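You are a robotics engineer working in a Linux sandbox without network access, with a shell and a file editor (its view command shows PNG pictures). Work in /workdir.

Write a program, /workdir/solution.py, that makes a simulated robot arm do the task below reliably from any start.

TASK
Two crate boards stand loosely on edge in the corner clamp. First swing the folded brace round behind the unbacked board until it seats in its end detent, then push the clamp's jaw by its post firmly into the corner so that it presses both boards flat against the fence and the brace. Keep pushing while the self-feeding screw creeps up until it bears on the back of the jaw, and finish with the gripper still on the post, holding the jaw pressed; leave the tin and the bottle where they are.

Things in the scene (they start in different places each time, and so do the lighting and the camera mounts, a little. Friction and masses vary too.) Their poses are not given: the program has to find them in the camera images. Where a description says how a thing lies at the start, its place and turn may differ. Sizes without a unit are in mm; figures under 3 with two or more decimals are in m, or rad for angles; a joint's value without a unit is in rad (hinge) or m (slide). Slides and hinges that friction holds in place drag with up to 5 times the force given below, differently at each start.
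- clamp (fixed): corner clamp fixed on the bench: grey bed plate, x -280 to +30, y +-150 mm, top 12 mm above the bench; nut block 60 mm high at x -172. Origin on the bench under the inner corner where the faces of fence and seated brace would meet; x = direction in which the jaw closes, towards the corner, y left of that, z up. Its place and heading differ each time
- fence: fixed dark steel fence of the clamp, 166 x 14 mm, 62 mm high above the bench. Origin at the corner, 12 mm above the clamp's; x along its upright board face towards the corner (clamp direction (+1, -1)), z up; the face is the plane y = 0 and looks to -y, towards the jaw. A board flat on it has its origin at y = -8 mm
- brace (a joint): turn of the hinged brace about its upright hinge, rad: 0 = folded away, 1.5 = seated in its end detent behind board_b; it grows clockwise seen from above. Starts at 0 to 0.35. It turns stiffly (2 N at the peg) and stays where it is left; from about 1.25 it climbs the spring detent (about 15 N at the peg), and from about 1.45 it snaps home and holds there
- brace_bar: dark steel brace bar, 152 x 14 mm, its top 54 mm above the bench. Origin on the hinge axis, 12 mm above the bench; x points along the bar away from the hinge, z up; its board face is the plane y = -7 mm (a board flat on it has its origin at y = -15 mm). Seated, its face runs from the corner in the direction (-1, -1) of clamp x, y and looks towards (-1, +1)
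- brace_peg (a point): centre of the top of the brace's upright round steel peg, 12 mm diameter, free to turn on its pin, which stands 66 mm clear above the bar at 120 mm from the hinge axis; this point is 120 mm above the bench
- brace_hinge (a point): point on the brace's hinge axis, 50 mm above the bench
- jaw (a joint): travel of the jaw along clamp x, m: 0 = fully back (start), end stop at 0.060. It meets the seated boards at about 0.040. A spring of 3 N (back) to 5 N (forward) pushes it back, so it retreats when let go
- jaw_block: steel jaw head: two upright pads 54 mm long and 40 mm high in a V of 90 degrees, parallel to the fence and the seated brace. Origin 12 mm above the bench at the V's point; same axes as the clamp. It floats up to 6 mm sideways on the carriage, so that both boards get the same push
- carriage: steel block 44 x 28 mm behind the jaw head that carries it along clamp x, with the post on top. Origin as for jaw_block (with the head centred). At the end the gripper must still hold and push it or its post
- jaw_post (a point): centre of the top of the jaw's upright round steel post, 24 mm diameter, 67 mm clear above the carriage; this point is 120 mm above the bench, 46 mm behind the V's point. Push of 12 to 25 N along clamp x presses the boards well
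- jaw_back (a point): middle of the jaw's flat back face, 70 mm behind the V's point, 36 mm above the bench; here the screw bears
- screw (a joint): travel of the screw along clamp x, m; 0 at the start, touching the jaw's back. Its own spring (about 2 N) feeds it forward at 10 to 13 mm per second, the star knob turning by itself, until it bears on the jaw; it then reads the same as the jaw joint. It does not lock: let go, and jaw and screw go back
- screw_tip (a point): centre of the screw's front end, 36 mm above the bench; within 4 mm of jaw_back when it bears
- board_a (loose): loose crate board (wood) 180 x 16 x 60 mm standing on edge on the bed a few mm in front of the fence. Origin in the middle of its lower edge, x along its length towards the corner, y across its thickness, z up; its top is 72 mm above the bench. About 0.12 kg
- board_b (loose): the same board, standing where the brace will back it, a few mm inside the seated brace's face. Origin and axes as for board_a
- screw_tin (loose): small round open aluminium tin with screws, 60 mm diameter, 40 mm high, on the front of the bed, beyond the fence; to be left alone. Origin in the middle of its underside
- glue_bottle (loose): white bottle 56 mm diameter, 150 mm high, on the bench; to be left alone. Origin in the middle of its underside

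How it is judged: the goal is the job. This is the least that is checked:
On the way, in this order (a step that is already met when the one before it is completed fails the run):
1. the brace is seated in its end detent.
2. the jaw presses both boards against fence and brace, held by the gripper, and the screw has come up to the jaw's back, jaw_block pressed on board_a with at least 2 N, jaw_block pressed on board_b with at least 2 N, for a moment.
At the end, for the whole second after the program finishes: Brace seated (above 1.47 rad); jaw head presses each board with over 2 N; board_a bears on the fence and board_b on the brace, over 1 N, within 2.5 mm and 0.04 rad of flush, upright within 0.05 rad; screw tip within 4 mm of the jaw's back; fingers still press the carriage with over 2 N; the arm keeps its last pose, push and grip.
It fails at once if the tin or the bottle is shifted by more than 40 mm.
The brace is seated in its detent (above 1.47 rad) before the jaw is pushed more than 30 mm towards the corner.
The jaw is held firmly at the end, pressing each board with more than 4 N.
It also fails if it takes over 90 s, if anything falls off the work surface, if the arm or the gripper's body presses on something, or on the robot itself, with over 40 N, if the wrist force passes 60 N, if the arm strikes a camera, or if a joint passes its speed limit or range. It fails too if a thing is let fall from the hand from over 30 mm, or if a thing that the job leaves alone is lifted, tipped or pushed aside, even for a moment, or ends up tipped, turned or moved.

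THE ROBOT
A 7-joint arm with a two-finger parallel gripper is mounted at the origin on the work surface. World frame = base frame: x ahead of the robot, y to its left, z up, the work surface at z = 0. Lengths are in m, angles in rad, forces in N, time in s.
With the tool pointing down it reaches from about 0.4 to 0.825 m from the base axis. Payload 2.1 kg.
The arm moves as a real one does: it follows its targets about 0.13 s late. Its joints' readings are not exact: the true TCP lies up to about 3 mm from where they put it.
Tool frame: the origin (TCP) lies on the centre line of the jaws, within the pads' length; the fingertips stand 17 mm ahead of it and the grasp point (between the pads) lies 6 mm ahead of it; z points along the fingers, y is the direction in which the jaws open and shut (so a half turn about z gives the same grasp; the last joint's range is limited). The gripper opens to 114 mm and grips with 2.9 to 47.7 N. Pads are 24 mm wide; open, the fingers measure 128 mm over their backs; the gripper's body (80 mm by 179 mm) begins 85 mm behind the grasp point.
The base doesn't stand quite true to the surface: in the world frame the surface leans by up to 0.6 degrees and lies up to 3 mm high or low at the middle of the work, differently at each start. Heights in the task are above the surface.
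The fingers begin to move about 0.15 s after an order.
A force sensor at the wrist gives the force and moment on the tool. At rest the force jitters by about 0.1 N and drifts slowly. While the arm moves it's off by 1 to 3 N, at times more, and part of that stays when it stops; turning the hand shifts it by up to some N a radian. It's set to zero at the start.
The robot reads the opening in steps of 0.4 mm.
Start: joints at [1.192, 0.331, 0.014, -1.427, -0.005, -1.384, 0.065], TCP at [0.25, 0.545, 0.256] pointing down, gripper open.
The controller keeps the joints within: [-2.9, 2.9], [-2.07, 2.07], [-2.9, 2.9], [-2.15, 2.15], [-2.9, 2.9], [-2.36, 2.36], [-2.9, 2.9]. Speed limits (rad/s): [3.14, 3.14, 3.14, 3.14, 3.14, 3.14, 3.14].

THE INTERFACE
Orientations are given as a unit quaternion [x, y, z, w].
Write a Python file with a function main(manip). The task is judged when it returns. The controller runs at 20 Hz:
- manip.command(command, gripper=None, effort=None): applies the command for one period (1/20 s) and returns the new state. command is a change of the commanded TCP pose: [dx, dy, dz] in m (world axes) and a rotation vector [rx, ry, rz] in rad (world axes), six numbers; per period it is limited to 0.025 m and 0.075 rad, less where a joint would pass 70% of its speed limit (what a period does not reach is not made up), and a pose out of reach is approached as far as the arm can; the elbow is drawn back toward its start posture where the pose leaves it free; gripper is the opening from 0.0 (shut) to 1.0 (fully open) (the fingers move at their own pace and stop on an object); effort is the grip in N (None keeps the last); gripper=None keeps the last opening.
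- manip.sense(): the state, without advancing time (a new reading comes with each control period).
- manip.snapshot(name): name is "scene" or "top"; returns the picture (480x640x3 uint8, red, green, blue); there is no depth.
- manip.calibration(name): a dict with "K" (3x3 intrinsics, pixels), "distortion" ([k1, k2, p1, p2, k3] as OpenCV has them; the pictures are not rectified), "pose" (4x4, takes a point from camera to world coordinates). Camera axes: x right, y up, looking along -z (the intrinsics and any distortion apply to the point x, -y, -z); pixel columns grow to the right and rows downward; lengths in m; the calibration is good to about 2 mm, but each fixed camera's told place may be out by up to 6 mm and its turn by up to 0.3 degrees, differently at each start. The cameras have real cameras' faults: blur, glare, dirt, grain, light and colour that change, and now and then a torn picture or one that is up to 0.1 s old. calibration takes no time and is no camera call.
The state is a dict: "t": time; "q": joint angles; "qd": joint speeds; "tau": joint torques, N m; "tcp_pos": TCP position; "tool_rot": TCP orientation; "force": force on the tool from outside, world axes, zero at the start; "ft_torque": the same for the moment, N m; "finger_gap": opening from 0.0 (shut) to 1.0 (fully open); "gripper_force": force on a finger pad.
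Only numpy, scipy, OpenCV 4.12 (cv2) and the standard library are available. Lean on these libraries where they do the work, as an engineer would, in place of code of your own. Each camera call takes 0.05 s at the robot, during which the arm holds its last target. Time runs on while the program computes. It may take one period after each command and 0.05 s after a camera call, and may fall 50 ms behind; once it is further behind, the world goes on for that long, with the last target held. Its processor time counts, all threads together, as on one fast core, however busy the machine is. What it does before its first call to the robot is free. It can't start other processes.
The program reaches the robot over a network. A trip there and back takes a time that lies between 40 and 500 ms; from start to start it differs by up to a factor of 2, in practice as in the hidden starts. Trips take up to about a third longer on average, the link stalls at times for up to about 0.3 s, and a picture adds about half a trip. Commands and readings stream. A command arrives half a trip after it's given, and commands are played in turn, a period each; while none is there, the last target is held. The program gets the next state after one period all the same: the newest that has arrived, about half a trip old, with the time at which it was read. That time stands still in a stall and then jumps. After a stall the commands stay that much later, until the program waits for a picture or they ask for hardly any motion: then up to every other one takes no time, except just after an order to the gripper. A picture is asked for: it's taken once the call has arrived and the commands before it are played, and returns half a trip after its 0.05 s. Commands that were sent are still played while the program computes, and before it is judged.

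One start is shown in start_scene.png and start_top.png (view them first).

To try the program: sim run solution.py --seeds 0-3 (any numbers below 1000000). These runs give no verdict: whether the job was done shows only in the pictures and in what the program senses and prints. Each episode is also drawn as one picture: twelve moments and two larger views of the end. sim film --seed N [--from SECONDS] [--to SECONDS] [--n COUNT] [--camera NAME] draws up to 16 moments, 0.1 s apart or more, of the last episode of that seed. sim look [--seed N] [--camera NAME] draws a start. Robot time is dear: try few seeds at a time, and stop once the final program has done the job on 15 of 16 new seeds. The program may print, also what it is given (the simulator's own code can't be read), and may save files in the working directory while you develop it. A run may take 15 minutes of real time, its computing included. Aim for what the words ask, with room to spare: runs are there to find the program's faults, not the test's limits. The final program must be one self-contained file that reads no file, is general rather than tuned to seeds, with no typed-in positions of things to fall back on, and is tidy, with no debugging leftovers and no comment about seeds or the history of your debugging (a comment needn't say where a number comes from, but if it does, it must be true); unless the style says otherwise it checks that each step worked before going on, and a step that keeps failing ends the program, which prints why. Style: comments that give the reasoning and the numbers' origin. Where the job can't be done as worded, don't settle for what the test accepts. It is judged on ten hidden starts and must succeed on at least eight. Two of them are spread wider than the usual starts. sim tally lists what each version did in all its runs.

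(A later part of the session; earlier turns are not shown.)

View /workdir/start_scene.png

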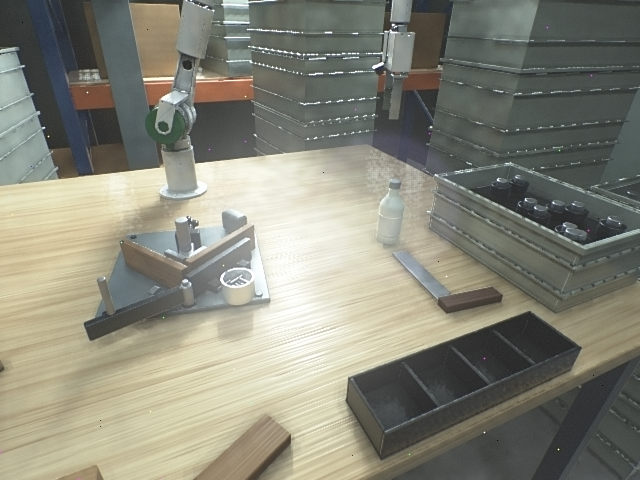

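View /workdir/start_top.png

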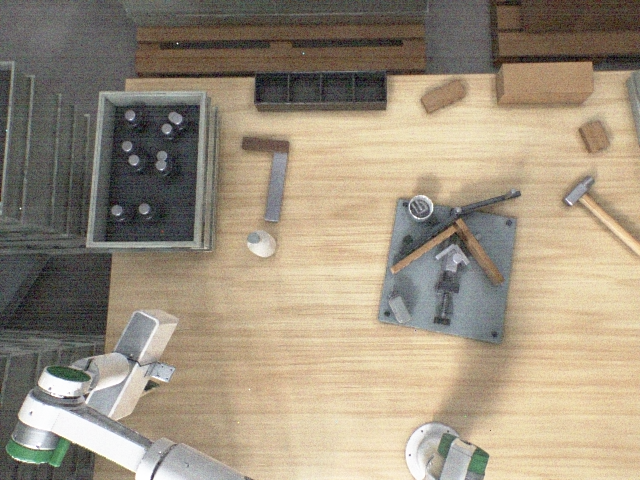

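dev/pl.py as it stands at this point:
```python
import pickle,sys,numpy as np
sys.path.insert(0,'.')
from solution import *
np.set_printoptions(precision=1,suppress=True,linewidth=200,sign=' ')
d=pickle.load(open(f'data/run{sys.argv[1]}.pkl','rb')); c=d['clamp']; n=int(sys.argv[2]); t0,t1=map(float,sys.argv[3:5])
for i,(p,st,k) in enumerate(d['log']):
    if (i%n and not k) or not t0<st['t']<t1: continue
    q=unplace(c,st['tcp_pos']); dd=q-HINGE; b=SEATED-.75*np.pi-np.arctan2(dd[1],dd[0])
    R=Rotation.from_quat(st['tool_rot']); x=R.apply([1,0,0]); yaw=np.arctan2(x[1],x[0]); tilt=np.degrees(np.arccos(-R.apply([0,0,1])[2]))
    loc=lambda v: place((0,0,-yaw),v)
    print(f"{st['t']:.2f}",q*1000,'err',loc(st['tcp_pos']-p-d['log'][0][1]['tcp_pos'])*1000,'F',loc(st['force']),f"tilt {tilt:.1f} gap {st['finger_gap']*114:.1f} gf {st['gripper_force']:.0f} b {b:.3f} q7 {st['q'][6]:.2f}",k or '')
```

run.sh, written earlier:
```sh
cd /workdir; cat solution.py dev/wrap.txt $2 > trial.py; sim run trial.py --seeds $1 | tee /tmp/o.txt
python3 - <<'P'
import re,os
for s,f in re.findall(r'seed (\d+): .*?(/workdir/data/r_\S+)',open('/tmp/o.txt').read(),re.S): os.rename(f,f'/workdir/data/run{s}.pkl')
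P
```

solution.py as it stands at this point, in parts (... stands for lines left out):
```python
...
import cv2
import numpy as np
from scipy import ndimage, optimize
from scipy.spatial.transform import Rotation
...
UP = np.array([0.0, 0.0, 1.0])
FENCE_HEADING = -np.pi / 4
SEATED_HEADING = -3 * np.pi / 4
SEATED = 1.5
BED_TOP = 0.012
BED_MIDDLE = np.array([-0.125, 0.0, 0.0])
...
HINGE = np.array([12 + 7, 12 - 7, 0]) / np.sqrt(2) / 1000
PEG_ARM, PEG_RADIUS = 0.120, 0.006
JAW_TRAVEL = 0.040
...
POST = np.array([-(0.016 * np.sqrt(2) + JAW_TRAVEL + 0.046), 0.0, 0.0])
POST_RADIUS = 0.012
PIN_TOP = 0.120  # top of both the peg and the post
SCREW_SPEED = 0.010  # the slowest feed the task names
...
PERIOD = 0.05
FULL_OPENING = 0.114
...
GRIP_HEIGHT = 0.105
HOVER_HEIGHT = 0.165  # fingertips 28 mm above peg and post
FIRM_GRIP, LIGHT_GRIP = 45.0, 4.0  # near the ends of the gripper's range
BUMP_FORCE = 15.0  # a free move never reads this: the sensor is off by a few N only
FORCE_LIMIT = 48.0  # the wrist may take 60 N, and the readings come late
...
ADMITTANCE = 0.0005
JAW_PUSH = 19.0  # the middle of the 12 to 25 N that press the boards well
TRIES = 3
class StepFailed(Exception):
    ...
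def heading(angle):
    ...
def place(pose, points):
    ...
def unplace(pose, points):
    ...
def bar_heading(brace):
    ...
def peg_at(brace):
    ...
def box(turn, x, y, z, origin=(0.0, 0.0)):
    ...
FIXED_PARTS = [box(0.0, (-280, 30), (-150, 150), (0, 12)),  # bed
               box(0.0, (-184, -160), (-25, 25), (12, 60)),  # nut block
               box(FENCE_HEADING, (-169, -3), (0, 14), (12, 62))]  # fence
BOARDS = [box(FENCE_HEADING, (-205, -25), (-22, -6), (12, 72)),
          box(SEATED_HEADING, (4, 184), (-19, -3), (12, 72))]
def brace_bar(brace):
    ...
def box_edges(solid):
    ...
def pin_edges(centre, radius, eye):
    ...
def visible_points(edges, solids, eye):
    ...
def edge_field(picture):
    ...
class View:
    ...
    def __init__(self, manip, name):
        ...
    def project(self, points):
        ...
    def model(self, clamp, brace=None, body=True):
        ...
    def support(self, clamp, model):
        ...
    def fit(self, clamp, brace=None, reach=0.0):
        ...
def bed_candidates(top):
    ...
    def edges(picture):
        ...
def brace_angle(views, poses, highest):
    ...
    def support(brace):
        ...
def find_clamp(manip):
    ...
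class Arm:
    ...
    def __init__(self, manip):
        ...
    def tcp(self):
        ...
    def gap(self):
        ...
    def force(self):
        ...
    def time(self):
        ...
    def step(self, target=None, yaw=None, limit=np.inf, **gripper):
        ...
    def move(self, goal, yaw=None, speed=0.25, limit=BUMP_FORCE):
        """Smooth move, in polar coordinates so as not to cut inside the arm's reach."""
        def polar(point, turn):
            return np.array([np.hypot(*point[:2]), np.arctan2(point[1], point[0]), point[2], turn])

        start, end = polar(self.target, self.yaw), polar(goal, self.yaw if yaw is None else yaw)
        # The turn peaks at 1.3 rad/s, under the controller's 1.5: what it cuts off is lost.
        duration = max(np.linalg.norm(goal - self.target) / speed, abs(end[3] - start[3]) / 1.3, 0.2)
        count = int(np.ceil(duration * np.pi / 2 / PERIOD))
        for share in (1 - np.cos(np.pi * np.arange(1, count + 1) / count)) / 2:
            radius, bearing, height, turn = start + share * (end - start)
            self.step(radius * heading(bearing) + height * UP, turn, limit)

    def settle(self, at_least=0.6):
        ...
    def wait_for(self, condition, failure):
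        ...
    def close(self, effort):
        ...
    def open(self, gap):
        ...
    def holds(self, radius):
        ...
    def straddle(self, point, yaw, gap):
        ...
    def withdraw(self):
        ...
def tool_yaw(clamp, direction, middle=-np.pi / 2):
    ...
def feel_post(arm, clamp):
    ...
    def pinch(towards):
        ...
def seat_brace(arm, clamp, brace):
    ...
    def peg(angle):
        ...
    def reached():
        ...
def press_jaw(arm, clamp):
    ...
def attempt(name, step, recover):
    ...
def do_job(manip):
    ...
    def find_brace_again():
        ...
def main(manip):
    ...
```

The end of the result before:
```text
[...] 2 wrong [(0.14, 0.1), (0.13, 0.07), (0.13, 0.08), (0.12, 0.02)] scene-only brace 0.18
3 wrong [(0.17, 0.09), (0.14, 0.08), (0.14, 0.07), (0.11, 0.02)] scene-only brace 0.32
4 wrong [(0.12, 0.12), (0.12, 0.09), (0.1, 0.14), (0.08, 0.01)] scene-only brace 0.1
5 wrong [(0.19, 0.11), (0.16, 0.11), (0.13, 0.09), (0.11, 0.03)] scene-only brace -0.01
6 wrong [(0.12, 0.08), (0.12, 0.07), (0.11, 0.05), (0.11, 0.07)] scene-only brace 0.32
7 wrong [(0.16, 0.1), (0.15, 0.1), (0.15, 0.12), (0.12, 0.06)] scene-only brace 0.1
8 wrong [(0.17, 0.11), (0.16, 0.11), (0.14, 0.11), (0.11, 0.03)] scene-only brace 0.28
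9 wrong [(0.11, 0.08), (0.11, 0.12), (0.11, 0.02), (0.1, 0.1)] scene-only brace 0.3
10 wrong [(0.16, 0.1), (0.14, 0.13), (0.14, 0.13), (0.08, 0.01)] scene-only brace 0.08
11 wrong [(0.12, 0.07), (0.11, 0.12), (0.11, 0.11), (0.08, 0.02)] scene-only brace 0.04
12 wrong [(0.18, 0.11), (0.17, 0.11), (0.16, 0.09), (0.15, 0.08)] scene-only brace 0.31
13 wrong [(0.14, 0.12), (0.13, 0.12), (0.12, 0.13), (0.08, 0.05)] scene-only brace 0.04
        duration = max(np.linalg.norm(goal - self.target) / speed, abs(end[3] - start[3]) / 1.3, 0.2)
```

```bash
cd /workdir; python3 - <<'E'
s=open('solution.py').read()
s=s.replace("""        duration = max(np.linalg.norm(goal - self.target) / speed, abs(end[3] - start[3]) / 1.3, 0.2)
""","""        duration = max(np.linalg.norm(goal - self.target) / speed,
                       abs(end[3] - start[3]) / 1.3, 0.2)
""")
open('solution.py','w').write(s)
E
bash dev/run.sh 130,135; python3 dev/end.py 130 135; sed -n '235,500p' solution.py
```

```text
seed 130: ran (51.41 s, 0.91 s of it while the program computed)
  peaks (forces smoothed over 0.04 s; joint_speed as a share of its limit): {'wrist_N': 19.08, 'joint_speed': 0.4}
  printed:
    seen: clamp at [ 0.539 -0.118 -0.053], brace at 0.24 rad, cameras 10 mm apart, support [0.25 0.3 ]
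    felt: the post is [7.8 2.2] mm from where it was seen
    brace: at 1.504 rad, after a push of up to 14 N
    jaw: pushed 40.4 mm and held with 18.8 N
    done after 48 s
    /workdir/data/r_1799217994096_16236.pkl
seed 135: ran (55.57 s, 0.83 s of it while the program computed)
  peaks (forces smoothed over 0.04 s; joint_speed as a share of its limit): {'wrist_N': 19.82, 'joint_speed': 0.39}
  printed:
    seen: clamp at [ 0.552 -0.13   0.301], brace at 0.08 rad, cameras 6 mm apart, support [0.23 0.26]
    felt: the post is [4.8 1.2] mm from where it was seen
    brace: at 1.506 rad, after a push of up to 17 N
    jaw: pushed 40.4 mm and held with 18.5 N
    done after 52 s
    /workdir/data/r_1799217996745_16237.pkl
seed 130 drawn, picture: /workdir/pics/film_23_130.png
seed 135 drawn, picture: /workdir/pics/film_23_135.png
2 run
130 brace by scene camera 1.52 q7 max 2.07 q4 -1.99 -1.39
135 brace by scene camera 1.505 q7 max 1.69 q4 -1.94 -1.28
    def support(brace):
        return sum(view.support(pose, view.model(pose, brace, body=False))
                   for view, pose in zip(views, poses))

    rough = max(np.arange(0.0, highest + 0.02, 0.03), key=support)
    return max(rough + np.arange(-0.025, 0.026, 0.005), key=support)


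def find_clamp(manip):
    """The clamp's pose as the top and as the scene camera see it, and the brace angle."""
    views = top, scene = View(manip, "top"), View(manip, "scene")
    top_fits = sorted((top.fit(pose, reach=0.008) for pose in bed_candidates(top)),
                      key=lambda fit: -fit[1])
    # The scene camera has a say among the best three. Each camera may be out by 6 mm and
    # 0.3 degrees, so the two may differ by about 2 cm.
    pairs = [(fit, scene.fit(fit[0], reach=0.024)) for fit in top_fits[:3]]
    poses = [pose for pose, _ in max(pairs, key=lambda pair: pair[0][1] + pair[1][1])]
    # Twice the task's range of starts; further round, board_b's edges could pass for the bar's.
    brace = brace_angle(views, poses, highest=0.7)
    poses, supports = zip(*(view.fit(pose, brace) for view, pose in zip(views, poses)))
    apart = poses[0] - poses[1]
    print(f"seen: clamp at {np.mean(poses, axis=0).round(3)}, brace at {brace:.2f} rad, cameras "
          f"{1000 * np.hypot(*apart[:2]):.0f} mm apart, support {np.round(supports, 2)}")
    # In trial pictures the mean support was 0.23 or more for right fits, at most 0.15 for wrong.
    if np.mean(supports) < 0.17 or np.hypot(*apart[:2]) > 0.028 or abs(apart[2]) > 0.06:
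        raise StepFailed("the two cameras do not show the clamp in one place")
    return poses, brace


# ======================================= Moving =======================================

class Arm:
    """The arm with its tool pointing down. `yaw` is the heading of the tool's x axis."""

    def __init__(self, manip):
        self.manip = manip
        self.state = manip.sense()
        self.target = self.tcp
        self.rotation = Rotation.from_quat(self.state["tool_rot"])
        tool_x = self.rotation.apply([1.0, 0.0, 0.0])
        self.yaw = np.arctan2(tool_x[1], tool_x[0])
        self.rest_force = np.zeros(3)

    @property
    def tcp(self):
        return np.array(self.state["tcp_pos"])

    @property
    def gap(self):
        return self.state["finger_gap"] * FULL_OPENING

    @property
    def force(self):
        """Force on the tool, counted from the last time it hung free."""
        return self.state["force"] - self.rest_force

    @property
    def time(self):
        return self.state["t"]

    def step(self, target=None, yaw=None, limit=np.inf, **gripper):
        """One control period; fails if the force is over `limit`."""
        target = self.target if target is None else target
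        yaw = self.yaw if yaw is None else yaw
        rotation = Rotation.from_euler("xz", [np.pi, yaw])
        change = [*(target - self.target), *(rotation * self.rotation.inv()).as_rotvec()]
        self.state = self.manip.command(change, **gripper)
        self.target, self.yaw, self.rotation = target, yaw, rotation
        if np.linalg.norm(self.force) > limit:
            raise StepFailed(f"the hand met {np.linalg.norm(self.force):.0f} N")

    def move(self, goal, yaw=None, speed=0.25, limit=BUMP_FORCE):
        """Smooth move, in polar coordinates so as not to cut inside the arm's reach."""
        def polar(point, turn):
            return np.array([np.hypot(*point[:2]), np.arctan2(point[1], point[0]), point[2], turn])

        start, end = polar(self.target, self.yaw), polar(goal, self.yaw if yaw is None else yaw)
        # The turn peaks at 1.3 rad/s, under the controller's 1.5: what it cuts off is lost.
        duration = max(np.linalg.norm(goal - self.target) / speed,
                       abs(end[3] - start[3]) / 1.3, 0.2)
        count = int(np.ceil(duration * np.pi / 2 / PERIOD))
        for share in (1 - np.cos(np.pi * np.arange(1, count + 1) / count)) / 2:
            radius, bearing, height, turn = start + share * (end - start)
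            self.step(radius * heading(bearing) + height * UP, turn, limit)

    def settle(self, at_least=0.6):
        """Wait out the link's delay, then until hand and fingers have been still for 0.25 s.

        It goes by the readings' own time stamps, since a stalled link also looks still.
        """
        start = since = self.time
        anchor = np.r_[self.tcp, self.gap]
        while self.time < start + at_least or self.time < since + 0.25:
            if self.time > start + 4.0:
                raise StepFailed("the arm does not come to rest")
            self.step()
            if np.linalg.norm(np.r_[self.tcp, self.gap] - anchor) > 0.0007:
                anchor, since = np.r_[self.tcp, self.gap], self.time

    def wait_for(self, condition, failure):
        deadline = self.time + 3.0  # well over the link's delay plus the fingers' full stroke
        while not condition():
            if self.time > deadline:
                raise StepFailed(failure)
            self.step()

    def close(self, effort):
        self.rest_force = np.array(self.state["force"])
        self.step(gripper=0.0, effort=effort)
        self.wait_for(lambda: self.state["gripper_force"] > effort / 2 or self.gap < 0.003,
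                      "the fingers do not close")
        self.settle(0.3)

    def open(self, gap):
        self.step(gripper=gap / FULL_OPENING)
        self.wait_for(lambda: self.gap > gap - 0.010, "the fingers do not open")

    def holds(self, radius):
        return abs(self.gap - 2 * radius) < 0.003 and self.state["gripper_force"] > FIRM_GRIP / 2

    def straddle(self, point, yaw, gap):
        """Come down from above with the fingers `gap` apart on either side of `point`."""
        self.step(gripper=gap / FULL_OPENING)
        height = max(self.target[2], HOVER_HEIGHT)
        self.move(point + height * UP, yaw, speed=0.3)
        self.settle()
        # The arm rests a few mm off its target; counting on from where it is takes that out.
        self.target, self.rest_force = self.tcp, np.array(self.state["force"])
        self.move(point + GRIP_HEIGHT * UP, speed=0.1)
        self.settle()
        if np.linalg.norm(self.tcp - self.target) > 0.008:
            raise StepFailed("the hand does not get down to its place")

    def withdraw(self):
        """Unload the arm's spring, let go, and rise clear of the peg and the post."""
        if self.state["gripper_force"] > 1.0:
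            self.settle()
            self.move(self.tcp, speed=0.06, limit=np.inf)
            self.settle()
        self.open(max(self.gap, 0.060))
        self.move(np.r_[self.target[:2], max(self.target[2], HOVER_HEIGHT)], speed=0.15,
                  limit=np.inf)


# ======================================= The job =======================================

def tool_yaw(clamp, direction, middle=-np.pi / 2):
    """Yaw that lays the tool's x axis along `direction` of the clamp's frame, either way round.

    The last joint is centred when that axis points away from the base, so the way round is
    the one nearer to this at the direction `middle`. The default is the middle of the
    brace's swing, which then runs through without a flip and clear of the joint's limits.
    """
    bearing = np.arctan2(clamp[1], clamp[0])
    half_turns = np.round((bearing - clamp[2] - middle) / np.pi)
    return clamp[2] + direction + half_turns * np.pi


def feel_post(arm, clamp):
    """The clamp's pose with its place corrected by touching the post.

    The hand stands 12 mm to one side, more than the cameras' usual error, so it is known
    which pad meets the post. The pads push across the slide and against the jaw's rear
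    stop: neither moves the jaw.
    """
    opening, aside = 0.100, 0.012
    across, along = heading(clamp[2] - np.pi / 2), heading(clamp[2])
    seen = place(clamp, POST)

    def pinch(towards):
        """How far the post, which lies `towards` of the hand, is from where it was seen."""
        arm.close(LIGHT_GRIP)
        error = (arm.tcp - seen) @ towards + arm.gap / 2 - POST_RADIUS
        if arm.gap < 2 * POST_RADIUS - 0.003 or abs(error) > 0.016:
            raise StepFailed("the post is not where the cameras show it")
        arm.open(opening)
        return error * towards

    arm.straddle(seen - aside * across, tool_yaw(clamp, 0.0, middle=0.0), opening)
    shift = pinch(across)
    arm.move(seen + shift - aside * along + GRIP_HEIGHT * UP, tool_yaw(clamp, -np.pi / 2))
    arm.settle()
    shift += pinch(along)
    print(f"felt: the post is {(1000 * shift[:2]).round(1)} mm from where it was seen")
    arm.withdraw()
    return clamp + [shift[0], shift[1], 0.0]


def seat_brace(arm, clamp, brace):
    """Lead the peg round the hinge, from the angle `brace`, until the brace is seated.

    The peg turns freely and would roll off a single pad, so it is gripped. The fingers
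    close along its path and turn with the bar, so a pad drives it and not friction.
    """
    def peg(angle):
        return place(clamp, peg_at(angle))

    def reached():
        offset = unplace(clamp, arm.tcp) - HINGE
        return SEATED + SEATED_HEADING - np.arctan2(offset[1], offset[0])

    arm.straddle(peg(brace), tool_yaw(clamp, bar_heading(brace)), 0.050)
    arm.close(FIRM_GRIP)

    # The target runs ahead of the peg, by as much as the soft arm needs to build the force.
    lead, give, peak = brace, np.zeros(3), 0.0
    while True:
        if not arm.holds(PEG_RADIUS):
            raise StepFailed("the peg is not between the fingers")
        if reached() > SEATED - 0.025:  # past 1.45, from where it snaps home
            break
        forward = heading(clamp[2] + bar_heading(reached()) - np.pi / 2)
        push = -arm.force @ forward
        peak = max(peak, push)
        # Detent and the stiffest hinge take 15 + 10 N together, about 0.45 rad of lead.
        if push > 36.0 or lead > SEATED + 0.75:
            raise StepFailed(f"the brace sticks at {reached():.2f} rad under {push:.0f} N")
        # Slower from the detent on, because the readings come late.
        lead += PERIOD * (0.35 if lead < 1.25 else 0.15)
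        # Give way to the forces that do not turn the brace.
        give += PERIOD * ADMITTANCE * (arm.force + push * forward)
        arm.step(peg(lead) + GRIP_HEIGHT * UP + give,
                 tool_yaw(clamp, bar_heading(min(lead, SEATED))), FORCE_LIMIT)

    # Read the angle under a light push: the soft arm yields to the brace, not the reverse.
    arm.move(peg(SEATED + 0.05) + GRIP_HEIGHT * UP, speed=0.04, limit=FORCE_LIMIT)
    arm.settle()
    print(f"brace: at {reached():.3f} rad, after a push of up to {peak:.0f} N")
    if abs(reached() - SEATED) > 0.035 or not arm.holds(PEG_RADIUS):
        raise StepFailed(f"the brace is not seated: it stands at {reached():.2f} rad")
    arm.withdraw()


def press_jaw(arm, clamp):
    """Grip the post, press the boards, and keep pressing until the screw has come up."""
    forward = heading(clamp[2])
    post = place(clamp, POST)
    # The fingers close along the slide, so the rear pad carries the push and nothing can slip.
    arm.straddle(post, tool_yaw(clamp, -np.pi / 2), 0.060)
    arm.close(FIRM_GRIP)
    if not arm.holds(POST_RADIUS):
        raise StepFailed("the post is not between the fingers")
    # Most of the way only the jaw's spring resists; force control takes over for the last 4 mm.
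    arm.move(arm.target + (JAW_TRAVEL - 0.004) * forward, speed=0.025, limit=FORCE_LIMIT)

    # The arm often hides the screw, and its 2 N do not show while the jaw is blocked. So the
    # push is held for as long as the slowest screw needs for the whole travel, and 1 s more.
    hold = JAW_TRAVEL / SCREW_SPEED + 1.0
    start = pressed_since = arm.time
    while True:
        push = -arm.force @ forward
        travel = (arm.tcp - post) @ forward
        if not arm.holds(POST_RADIUS):
            raise StepFailed("the post has slipped from the fingers")
        if not 12.0 < push < 25.0:
            pressed_since = arm.time
        if arm.time > pressed_since + hold:
            break
        if arm.time > start + 20.0:
            raise StepFailed(f"the push on the jaw does not settle: {push:.0f} N")
        arm.step(arm.target + PERIOD * ADMITTANCE * (arm.force + JAW_PUSH * forward),
                 limit=FORCE_LIMIT)
    print(f"jaw: pushed {1000 * travel:.1f} mm and held with {push:.1f} N")
    # Short of the boards something is jammed; well past them one has no backing.
    if abs(travel - JAW_TRAVEL) > 0.005:
        raise StepFailed(f"the jaw stopped at {1000 * travel:.0f} mm, not at the seated boards")
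```

```bash
cd /workdir; sim run solution.py --seeds 2000-2007 | tee /tmp/f1.txt | grep -v drawn
```

```text
seed 2000: ran (50.71 s, 0.92 s of it while the program computed)
  peaks (forces smoothed over 0.04 s; joint_speed as a share of its limit): {'wrist_N': 18.91, 'joint_speed': 0.41}
  printed:
    seen: clamp at [ 0.561  0.07  -0.004], brace at 0.18 rad, cameras 5 mm apart, support [0.29 0.25]
    felt: the post is [-3.1 -1. ] mm from where it was seen
    brace: at 1.500 rad, after a push of up to 18 N
    jaw: pushed 40.6 mm and held with 18.4 N
    done after 49 s
seed 2001: ran (49.22 s, 0.91 s of it while the program computed)
  peaks (forces smoothed over 0.04 s; joint_speed as a share of its limit): {'wrist_N': 19.07, 'joint_speed': 0.4}
  printed:
    seen: clamp at [0.639 0.104 0.14 ], brace at 0.27 rad, cameras 3 mm apart, support [0.25 0.27]
    felt: the post is [-1.4 -0.7] mm from where it was seen
    brace: at 1.502 rad, after a push of up to 16 N
    jaw: pushed 40.6 mm and held with 18.8 N
    done after 48 s
seed 2002: ran (51.59 s, 0.88 s of it while the program computed)
  peaks (forces smoothed over 0.04 s; joint_speed as a share of its limit): {'wrist_N': 23.41, 'joint_speed': 0.41}
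  printed:
    seen: clamp at [ 0.543  0.083 -0.18 ], brace at 0.01 rad, cameras 12 mm apart, support [0.29 0.31]
    felt: the post is [ 5.5 -3.8] mm from where it was seen
    brace: at 1.501 rad, after a push of up to 16 N
    jaw: pushed 40.4 mm and held with 18.9 N
    done after 50 s
seed 2003: ran (49.29 s, 0.87 s of it while the program computed)
  peaks (forces smoothed over 0.04 s; joint_speed as a share of its limit): {'wrist_N': 25.37, 'joint_speed': 0.39}
  printed:
    seen: clamp at [0.592 0.06  0.291], brace at 0.04 rad, cameras 4 mm apart, support [0.25 0.26]
    felt: the post is [ 4.2 -0.9] mm from where it was seen
    brace: at 1.504 rad, after a push of up to 17 N
    jaw: pushed 40.4 mm and held with 18.5 N
    done after 48 s
seed 2004: ran (49.92 s, 0.92 s of it while the program computed)
  peaks (forces smoothed over 0.04 s; joint_speed as a share of its limit): {'wrist_N': 18.42, 'joint_speed': 0.41}
  printed:
    seen: clamp at [0.579 0.074 0.098], brace at 0.17 rad, cameras 9 mm apart, support [0.3  0.28]
    felt: the post is [-1.8  2.8] mm from where it was seen
    brace: at 1.504 rad, after a push of up to 18 N
    jaw: pushed 40.5 mm and held with 18.8 N
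    done after 48 s
seed 2005: ran (52.14 s, 0.93 s of it while the program computed)
  peaks (forces smoothed over 0.04 s; joint_speed as a share of its limit): {'wrist_N': 29.27, 'joint_speed': 0.39}
  printed:
    seen: clamp at [0.558 0.101 0.235], brace at -0.03 rad, cameras 5 mm apart, support [0.28 0.2 ]
    felt: the post is [-2.9 -0.9] mm from where it was seen
    brace: at 1.503 rad, after a push of up to 17 N
    jaw: pushed 40.6 mm and held with 18.8 N
    done after 51 s
seed 2006: ran (50.76 s, 0.96 s of it while the program computed)
  peaks (forces smoothed over 0.04 s; joint_speed as a share of its limit): {'wrist_N': 20.51, 'joint_speed': 0.4}
  printed:
    seen: clamp at [ 0.612  0.105 -0.066], brace at 0.12 rad, cameras 7 mm apart, support [0.24 0.25]
    felt: the post is [-8.5  4.9] mm from where it was seen
    brace: at 1.506 rad, after a push of up to 20 N
    jaw: pushed 40.6 mm and held with 18.6 N
    done after 49 s
seed 2007: ran (49.22 s, 0.91 s of it while the program computed)
  peaks (forces smoothed over 0.04 s; joint_speed as a share of its limit): {'wrist_N': 18.85, 'joint_speed': 0.4}
  printed:
    seen: clamp at [ 0.611  0.05  -0.079], brace at 0.29 rad, cameras 6 mm apart, support [0.25 0.32]
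    felt: the post is [3.3 1.1] mm from where it was seen
    brace: at 1.504 rad, after a push of up to 15 N
    jaw: pushed 40.5 mm and held with 18.7 N
    done after 48 s
8 run
```

```bash
cd /workdir; bash dev/run.sh 2005 | head -3; python3 - <<'E'
import pickle,numpy as np
d=pickle.load(open('data/run2005.pkl','rb'))
F=np.array([np.linalg.norm(l[1]['force']) for l in d['log']]); T=np.array([l[1]['t'] for l in d['log']])
for t in range(0,52,1):
    m=(T>=t)&(T<t+1)
    if m.any(): print(t,round(F[m].max()),end=' | ')
E
echo; python3 dev/pl.py 2005 1 22.3 24.6
```

```text
seed 2005: ran (53.68 s, 0.87 s of it while the program computed)
  peaks (forces smoothed over 0.04 s; joint_speed as a share of its limit): {'wrist_N': 31.98, 'joint_speed': 0.4}
  printed:
3 0 | 4 3 | 5 3 | 6 2 | 7 1 | 8 2 | 9 2 | 10 0 | 11 9 | 12 9 | 13 1 | 14 2 | 15 1 | 16 1 | 17 13 | 18 11 | 19 2 | 20 3 | 21 1 | 22 2 | 23 2 | 24 1 | 25 10 | 26 10 | 27 7 | 28 6 | 29 13 | 30 18 | 31 17 | 32 32 | 33 31 | 34 25 | 35 3 | 36 3 | 37 3 | 38 1 | 39 2 | 40 0 | 41 4 | 42 8 | 43 10 | 44 12 | 45 18 | 46 17 | 47 18 | 48 18 | 49 19 | 50 19 | 51 19 | 
22.32 [ 94.3 -85.2 164.6] err [ 0.8  0.4  4.5] F [ 0.  -0.4  0. ] tilt 0.3 gap 49.9 gf 0 b -0.024 q7 0.71 
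22.35 [ 94.2 -85.2 164.7] err [ 0.8  0.4  5.8] F [-0.  -0.1 -0. ] tilt 0.3 gap 49.9 gf 0 b -0.024 q7 0.71 
22.40 [ 94.2 -85.2 164.8] err [ 0.8  0.4  7.9] F [ 0.  0. -0.] tilt 0.3 gap 49.9 gf 0 b -0.024 q7 0.71 
22.45 [ 94.2 -85.2 164.9] err [  0.8   0.4  10.6] F [ 0.   0.2  0.1] tilt 0.3 gap 49.9 gf 0 b -0.024 q7 0.71 
22.51 [ 94.2 -85.2 164.9] err [  0.7   0.4  14. ] F [-0.2 -0.1  0. ] tilt 0.3 gap 49.9 gf 0 b -0.024 q7 0.71 
22.56 [ 94.2 -85.2 165. ] err [  0.7   0.3  18. ] F [-0.3  0.2 -0. ] tilt 0.3 gap 49.9 gf 0 b -0.024 q7 0.71 
22.61 [ 94.2 -85.2 165. ] err [  0.7   0.3  22.3] F [-0.1  0.1  0. ] tilt 0.3 gap 49.9 gf 0 b -0.024 q7 0.71 
22.65 [ 94.2 -85.2 165. ] err [  0.7   0.3  26.9] F [-0.3  0.1  0.2] tilt 0.3 gap 49.9 gf 0 b -0.024 q7 0.71 
22.71 [ 94.2 -85.2 164.9] err [  0.8   0.4  31.7] F [-0.3  0.1 -0.2] tilt 0.3 gap 49.9 gf 0 b -0.024 q7 0.71 
22.76 [ 94.3 -85.2 164.5] err [  0.8   0.4  36.2] F [ 0.1  0.3  0.1] tilt 0.3 gap 49.9 gf 0 b -0.024 q7 0.71 
22.79 [ 94.3 -85.2 164.1] err [  0.9   0.4  40.6] F [ 0.3  0.5  0.1] tilt 0.3 gap 49.9 gf 0 b -0.025 q7 0.71 
22.87 [ 94.4 -85.2 162.5] err [  0.9   0.5  43.7] F [-0.7 -0.4 -0. ] tilt 0.4 gap 49.9 gf 0 b -0.025 q7 0.71 
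22.90 [ 94.5 -85.2 161.6] err [  1.    0.5  47. ] F [-0.4 -0.1  0.4] tilt 0.4 gap 49.9 gf 0 b -0.025 q7 0.71 
22.95 [ 94.7 -85.3 159.4] err [  1.2   0.6  48.8] F [-0.1 -0.1  1.8] tilt 0.5 gap 49.9 gf 0 b -0.026 q7 0.71 
23.00 [ 94.7 -85.3 155.9] err [  1.2   0.6  48.6] F [ 0.6 -0.6  0.6] tilt 0.5 gap 49.9 gf 0 b -0.026 q7 0.71 
23.04 [ 94.6 -85.2 152.3] err [  1.1   0.6  47.7] F [ 0.2  0.3  0.4] tilt 0.5 gap 49.9 gf 0 b -0.026 q7 0.71 
23.09 [ 94.5 -85.2 147.5] err [  1.    0.5  44.8] F [ 0.7 -1.2 -0.1] tilt 0.4 gap 49.9 gf 0 b -0.026 q7 0.71 
23.17 [ 94.4 -85.1 139.7] err [  0.9   0.5  38.3] F [ 0.1  0.2 -1.1] tilt 0.4 gap 49.9 gf 0 b -0.026 q7 0.71 
23.22 [ 94.3 -85.1 134.5] err [  0.8   0.5  33.5] F [ 0.4 -0.9 -0.9] tilt 0.4 gap 49.9 gf 0 b -0.025 q7 0.71 
23.27 [ 94.3 -85.1 129.4] err [  0.8   0.4  28.4] F [ 0.3  0.  -1.6] tilt 0.3 gap 49.9 gf 0 b -0.025 q7 0.71 
23.32 [ 94.2 -85.1 124.6] err [  0.7   0.4  23.5] F [-0.2 -0.8 -1.2] tilt 0.3 gap 49.9 gf 0 b -0.025 q7 0.71 
23.35 [ 94.2 -85.1 121.6] err [  0.7   0.4  20.5] F [-1.3  0.4 -0.9] tilt 0.3 gap 49.9 gf 0 b -0.025 q7 0.71 
23.42 [ 94.1 -85.  116.1] err [  0.7   0.4  15.1] F [-0.4  0.7  0.1] tilt 0.3 gap 49.9 gf 0 b -0.024 q7 0.71 
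23.47 [ 94.1 -85.  112.7] err [  0.6   0.4  11.7] F [-0.8  0.2 -0.2] tilt 0.3 gap 49.9 gf 0 b -0.024 q7 0.71 
23.52 [ 94.1 -85.  109.9] err [ 0.6  0.4  8.9] F [-0.2  0.3 -0. ] tilt 0.3 gap 49.9 gf 0 b -0.024 q7 0.71 
23.56 [ 94.1 -85.1 108.2] err [ 0.7  0.3  7.2] F [ 0.4  0.2  0.4] tilt 0.3 gap 49.9 gf 0 b -0.024 q7 0.71 
23.58 [ 94.1 -85.  107.4] err [ 0.6  0.3  6.3] F [ 1.  -0.  -0.2] tilt 0.3 gap 49.9 gf 0 b -0.024 q7 0.71 
23.58 [ 94.1 -85.  107.4] err [ 0.6  0.3  6.3] F [ 1.  -0.  -0.2] tilt 0.3 gap 49.9 gf 0 b -0.024 q7 0.71 
23.58 [ 94.1 -85.  107.4] err [ 0.6  0.3  6.3] F [ 1.  -0.  -0.2] tilt 0.3 gap 49.9 gf 0 b -0.024 q7 0.71 
23.74 [ 94.3 -85.1 105.8] err [ 0.8  0.4  4.7] F [ 0.  -0.2 -0.1] tilt 0.3 gap 49.9 gf 0 b -0.025 q7 0.72 
23.79 [ 94.4 -85.1 105.7] err [ 0.9  0.5  4.7] F [-0.1  0.1 -0.2] tilt 0.3 gap 49.9 gf 0 b -0.025 q7 0.72 
23.86 [ 94.4 -85.1 105.6] err [ 0.8  0.5  4.6] F [-0.  -0.  -0.1] tilt 0.3 gap 49.9 gf 0 b -0.025 q7 0.72 
23.92 [ 94.3 -85.1 105.6] err [ 0.8  0.5  4.5] F [-0.1 -0.2 -0.2] tilt 0.3 gap 49.9 gf 0 b -0.025 q7 0.72 
23.97 [ 94.3 -85.1 105.5] err [ 0.8  0.4  4.5] F [-0.1  0.1 -0.5] tilt 0.3 gap 49.9 gf 0 b -0.025 q7 0.72 
24.02 [ 94.3 -85.1 105.5] err [ 0.8  0.4  4.4] F [-0.   0.2 -0.3] tilt 0.3 gap 49.9 gf 0 b -0.025 q7 0.72 
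24.06 [ 94.3 -85.1 105.4] err [ 0.8  0.4  4.4] F [ 0.1  0.2 -0.3] tilt 0.3 gap 49.9 gf 0 b -0.025 q7 0.72 {'gripper': 0.0, 'effort': 45.0}
24.12 [ 94.3 -85.1 105.3] err [ 0.8  0.4  4.3] F [-0.1  0.2 -0.2] tilt 0.3 gap 49.9 gf 0 b -0.025 q7 0.72 
24.16 [ 94.2 -85.1 105.3] err [ 0.7  0.4  4.2] F [ 0.1  0.  -0.2] tilt 0.3 gap 49.9 gf 0 b -0.025 q7 0.72 
24.21 [ 94.2 -85.1 105.2] err [ 0.7  0.4  4.2] F [-0.   0.2 -0.2] tilt 0.3 gap 49.9 gf 0 b -0.025 q7 0.72 
24.27 [ 94.2 -85.1 105.2] err [ 0.7  0.4  4.1] F [-0.2  0.1 -0.1] tilt 0.3 gap 49.9 gf 0 b -0.024 q7 0.72 
24.30 [ 94.2 -85.  105.1] err [ 0.7  0.4  4.1] F [-0.  -0.  -0.1] tilt 0.3 gap 49.9 gf 0 b -0.025 q7 0.72 
24.35 [ 94.2 -85.  105.1] err [ 0.7  0.4  4. ] F [-0.1  0.3 -0. ] tilt 0.3 gap 49.9 gf 0 b -0.025 q7 0.72 
24.42 [ 94.2 -85.  105. ] err [ 0.7  0.4  4. ] F [ 0.1  0.2  0.1] tilt 0.3 gap 49.9 gf 0 b -0.025 q7 0.72 
24.47 [ 94.2 -85.  105. ] err [ 0.7  0.4  3.9] F [-0.   0.1 -0.2] tilt 0.3 gap 49.9 gf 0 b -0.025 q7 0.72 
24.51 [ 94.2 -85.1 104.9] err [ 0.7  0.4  3.9] F [ 0.2  0.2 -0.1] tilt 0.3 gap 49.9 gf 0 b -0.024 q7 0.72 
24.55 [ 94.1 -85.  104.9] err [ 0.7  0.3  3.8] F [ 0.1  0.3 -0.1] tilt 0.3 gap 49.9 gf 0 b -0.024 q7 0.72
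```

```bash
cd /workdir; python3 dev/pl.py 2005 3 28.5 36.5
```

```text
28.55 [ -12.2 -111.7  103.7] err [-0.5 25.5  7.3] F [-2.3  5.1 -2.1] tilt 0.6 gap 11.4 gf 45 b 0.933 q7 1.59 
28.71 [ -18.6 -110.   103.6] err [-0.5 25.   7.4] F [-2.6  4.8 -3.1] tilt 0.6 gap 11.4 gf 45 b 0.989 q7 1.64 
28.85 [ -24.2 -108.2  103.6] err [-0.4 25.3  7.5] F [-1.4  4.6 -1.8] tilt 0.6 gap 11.4 gf 45 b 1.039 q7 1.69 
28.98 [ -29.4 -106.3  103.6] err [-0.9 22.5  7.5] F [-1.7  5.7 -0.9] tilt 0.6 gap 11.4 gf 45 b 1.086 q7 1.74 
29.16 [ -36.  -103.4  103.5] err [-1.4 17.9  7.6] F [-1.7  5.4 -2.6] tilt 0.6 gap 11.4 gf 45 b 1.147 q7 1.81 
29.32 [ -41.6 -100.6  103.5] err [-1.7 14.2  7.7] F [-2.4  4.4 -1.4] tilt 0.6 gap 11.4 gf 45 b 1.201 q7 1.86 
29.46 [-44.5 -99.  103.5] err [-1.6 13.5  7.8] F [-1.7  4.6 -1.2] tilt 0.6 gap 11.4 gf 45 b 1.229 q7 1.89 
29.62 [-47.  -97.6 103.5] err [-1.5 13.4  7.9] F [-3.1  5.  -1.7] tilt 0.6 gap 11.4 gf 45 b 1.253 q7 1.92 
29.77 [-47.9 -97.1 103.6] err [-1.4 15.   8.1] F [-3.3  7.1 -3.3] tilt 0.8 gap 11.4 gf 45 b 1.262 q7 1.95 
29.89 [-48.4 -96.7 103.6] err [-1.3 17.   8.4] F [-3.   9.7 -5. ] tilt 1.0 gap 11.4 gf 45 b 1.268 q7 1.97 
30.07 [-49.1 -96.3 103.7] err [-1.3 18.9  8.9] F [-4.7 12.1 -6.9] tilt 1.3 gap 11.4 gf 45 b 1.275 q7 2.00 
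30.22 [-49.9 -95.8 103.8] err [-1.3 20.7  9.5] F [-5.2 14.8 -8.2] tilt 1.5 gap 11.4 gf 45 b 1.282 q7 2.02 
30.35 [-51.4 -94.8 103.8] err [-1.1 21.5 10.1] F [-5.7 14.9 -8. ] tilt 1.6 gap 11.4 gf 45 b 1.298 q7 2.05 
30.48 [-53.  -93.7 103.7] err [-0.8 22.3 10.5] F [-6.2 14.9 -7.3] tilt 1.6 gap 11.4 gf 45 b 1.314 q7 2.07 
30.67 [-55.  -92.3 103.7] err [-0.6 22.7 11. ] F [-6.4 14.9 -5.9] tilt 1.7 gap 11.4 gf 45 b 1.334 q7 2.10 
30.77 [-56.1 -91.4 103.7] err [-0.3 24.  11.4] F [-5.5 14.9 -5.3] tilt 1.8 gap 11.4 gf 45 b 1.347 q7 2.12 
30.95 [-58.1 -90.  103.6] err [-0.1 24.3 11.7] F [-6.3 15.4 -4.1] tilt 1.8 gap 11.4 gf 45 b 1.367 q7 2.15 
31.10 [-59.7 -88.7 103.6] err [  0.4  24.9  12. ] F [-4.9 14.9 -2.9] tilt 1.9 gap 11.4 gf 46 b 1.385 q7 2.16 
31.26 [-61.4 -87.3 103.6] err [  1.1  25.5  12.1] F [-4.4 16.  -2.1] tilt 2.0 gap 11.4 gf 46 b 1.403 q7 2.17 
31.41 [-63.  -86.  103.6] err [  1.8  26.1  12.2] F [-5.  15.6 -1.3] tilt 2.0 gap 11.4 gf 46 b 1.421 q7 2.18 
31.56 [-65.8 -83.5 103.5] err [  2.7  25.   12.1] F [-3.6 11.8  3.5] tilt 1.8 gap 11.4 gf 46 b 1.454 q7 2.18 
31.67 [-70.  -79.4 103.4] err [  2.8  19.3  11.5] F [-2.3  7.5  7.7] tilt 1.4 gap 11.4 gf 45 b 1.503 q7 2.19 
31.82 [-70.2 -79.3 103.5] err [  1.5  16.    9.3] F [-3.9 11.   3.4] tilt 1.7 gap 11.4 gf 45 b 1.505 q7 2.19 
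32.00 [-70.4 -79.1 103.5] err [-0.3 11.3  6.2] F [-4.4 15.3 -0.1] tilt 2.0 gap 11.4 gf 46 b 1.507 q7 2.20 
32.17 [-70.4 -79.1 103.6] err [-1.9  7.4  3.6] F [-4.  17.  -2.1] tilt 2.1 gap 11.4 gf 46 b 1.508 q7 2.20 
32.30 [-70.4 -79.1 103.7] err [-2.5  6.   2.6] F [-5.1 16.4 -7.2] tilt 2.0 gap 11.4 gf 46 b 1.507 q7 2.20 
32.43 [-70.4 -79.2 103.9] err [-2.5  6.1  2.9] F [ -5.7  17.3 -18. ] tilt 1.8 gap 11.4 gf 45 b 1.506 q7 2.19 
32.62 [-70.3 -79.4 104.1] err [-2.5  6.3  3.1] F [ -7.2  16.7 -25.2] tilt 1.3 gap 11.4 gf 45 b 1.505 q7 2.18 
32.77 [-70.2 -79.4 104.1] err [-2.4  6.4  3.1] F [ -8.1  15.9 -26.4] tilt 1.1 gap 11.4 gf 45 b 1.504 q7 2.18 
32.92 [-70.2 -79.5 104.1] err [-2.4  6.4  3.1] F [ -8.2  15.7 -25.9] tilt 1.1 gap 11.4 gf 45 b 1.504 q7 2.18 
33.06 [-70.2 -79.4 104.1] err [-2.5  6.4  3.1] F [ -8.   15.5 -24.7] tilt 1.1 gap 11.4 gf 45 b 1.504 q7 2.18 
33.20 [-70.2 -79.5 104.1] err [-2.4  6.4  3. ] F [ -7.7  15.  -23.3] tilt 1.0 gap 11.4 gf 45 b 1.504 q7 2.18 
33.35 [-70.2 -79.5 104. ] err [-2.4  6.4  3. ] F [ -7.7  14.4 -22.3] tilt 1.0 gap 11.4 gf 45 b 1.503 q7 2.18 
33.52 [-70.2 -79.5 104. ] err [-2.4  6.4  3. ] F [ -7.4  14.2 -21. ] tilt 1.0 gap 11.4 gf 45 b 1.503 q7 2.18 
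33.65 [-70.1 -79.5 104. ] err [-1.7  4.3  3.3] F [ -7.4  13.8 -20.1] tilt 0.9 gap 11.4 gf 45 b 1.503 q7 2.18 
33.82 [-70.1 -79.5 104. ] err [-0.5  1.1  3.9] F [ -7.3  13.5 -19. ] tilt 0.9 gap 11.4 gf 45 b 1.503 q7 2.18 
33.97 [-70.1 -79.5 104. ] err [-0.4  0.9  3.9] F [ -7.   13.2 -18.7] tilt 0.9 gap 11.4 gf 45 b 1.503 q7 2.18 
34.11 [-70.  -79.6 104. ] err [-0.5  1.   4. ] F [ -6.8  11.4 -21. ] tilt 0.8 gap 11.4 gf 45 b 1.502 q7 2.18 
34.26 [-69.9 -79.6 103.9] err [-0.5  1.2  3.9] F [ -5.    7.5 -15.8] tilt 0.4 gap 11.4 gf 45 b 1.501 q7 2.18 
34.41 [-69.8 -79.6 103.9] err [-0.5  1.2  3.9] F [ -4.3   6.9 -14.8] tilt 0.3 gap 11.4 gf 45 b 1.500 q7 2.18 
34.51 [-69.8 -79.7 103.9] err [-0.5  1.2  3.8] F [ -4.1   6.8 -14.4] tilt 0.3 gap 11.4 gf 45 b 1.500 q7 2.18 {'gripper': 0.5263157894736842}
34.54 [-69.8 -79.7 103.9] err [-0.5  1.2  3.8] F [ -4.    6.7 -14.4] tilt 0.3 gap 11.4 gf 45 b 1.500 q7 2.18 
34.71 [-69.8 -79.6 103.9] err [-0.6  1.2  3.8] F [ -4.1   6.5 -13.3] tilt 0.3 gap 11.4 gf 45 b 1.500 q7 2.18 
34.87 [-69.7 -79.7 103.9] err [-0.6  1.3  3.8] F [ -3.8   6.2 -12.5] tilt 0.3 gap 11.4 gf 45 b 1.500 q7 2.18 
35.01 [-71.1 -80.1 104.6] err [ 0.7  0.6  4.5] F [-1.5  2.7 -0.6] tilt 0.3 gap 13.7 gf 1 b 1.505 q7 2.18 
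35.15 [-74.1 -79.7 105. ] err [ 2.5 -1.8  5. ] F [ 0.8  0.4 -0.2] tilt 0.6 gap 30.4 gf 0 b 1.525 q7 2.18 
35.27 [-70.6 -79.7 105.5] err [ 0.1  0.6  5.4] F [ 0.3 -0.7  0.2] tilt 0.2 gap 46.0 gf 0 b 1.505 q7 2.18 
35.46 [-69.7 -79.3 105.7] err [-0.8  1.   2.2] F [ 0.   0.2  0.1] tilt 0.2 gap 59.7 gf 0 b 1.502 q7 2.18 
35.61 [-69.9 -79.4 105.3] err [ -0.6   1.  -14.4] F [-0.2 -0.1 -0.3] tilt 0.2 gap 60.1 gf 0 b 1.502 q7 2.19 
35.76 [-70.  -79.5 104.9] err [ -0.5   1.  -36.5] F [-0.2 -0.2 -0.2] tilt 0.3 gap 60.1 gf 0 b 1.502 q7 2.19 
35.91 [-70.7 -79.4 106.3] err [ -0.    0.4 -51.2] F [ 0.1  0.4 -1.2] tilt 0.5 gap 60.1 gf 0 b 1.507 q7 2.19 
36.07 [-70.6 -79.4 121.3] err [ -0.1   0.5 -39.7] F [-1.1  0.2 -1.3] tilt 0.5 gap 60.1 gf 0 b 1.506 q7 2.19 {'gripper': 0.5263157894736842}
36.20 [-70.  -79.6 140.6] err [  1.8   6.  -20.5] F [-1.2  0.   0.8] tilt 0.3 gap 60.1 gf 0 b 1.502 q7 2.19 
36.34 [-69.8 -79.6 157.6] err [ 7.6 20.1 -3.4] F [-0.2 -0.2  0.1] tilt 0.3 gap 60.1 gf 0 b 1.500 q7 2.19 
36.48 [-69.9 -79.5 164.6] err [ 15.1  39.3   3.6] F [-0.1  0.5  0.1] tilt 0.3 gap 60.1 gf 0 b 1.502 q7 2.19
```

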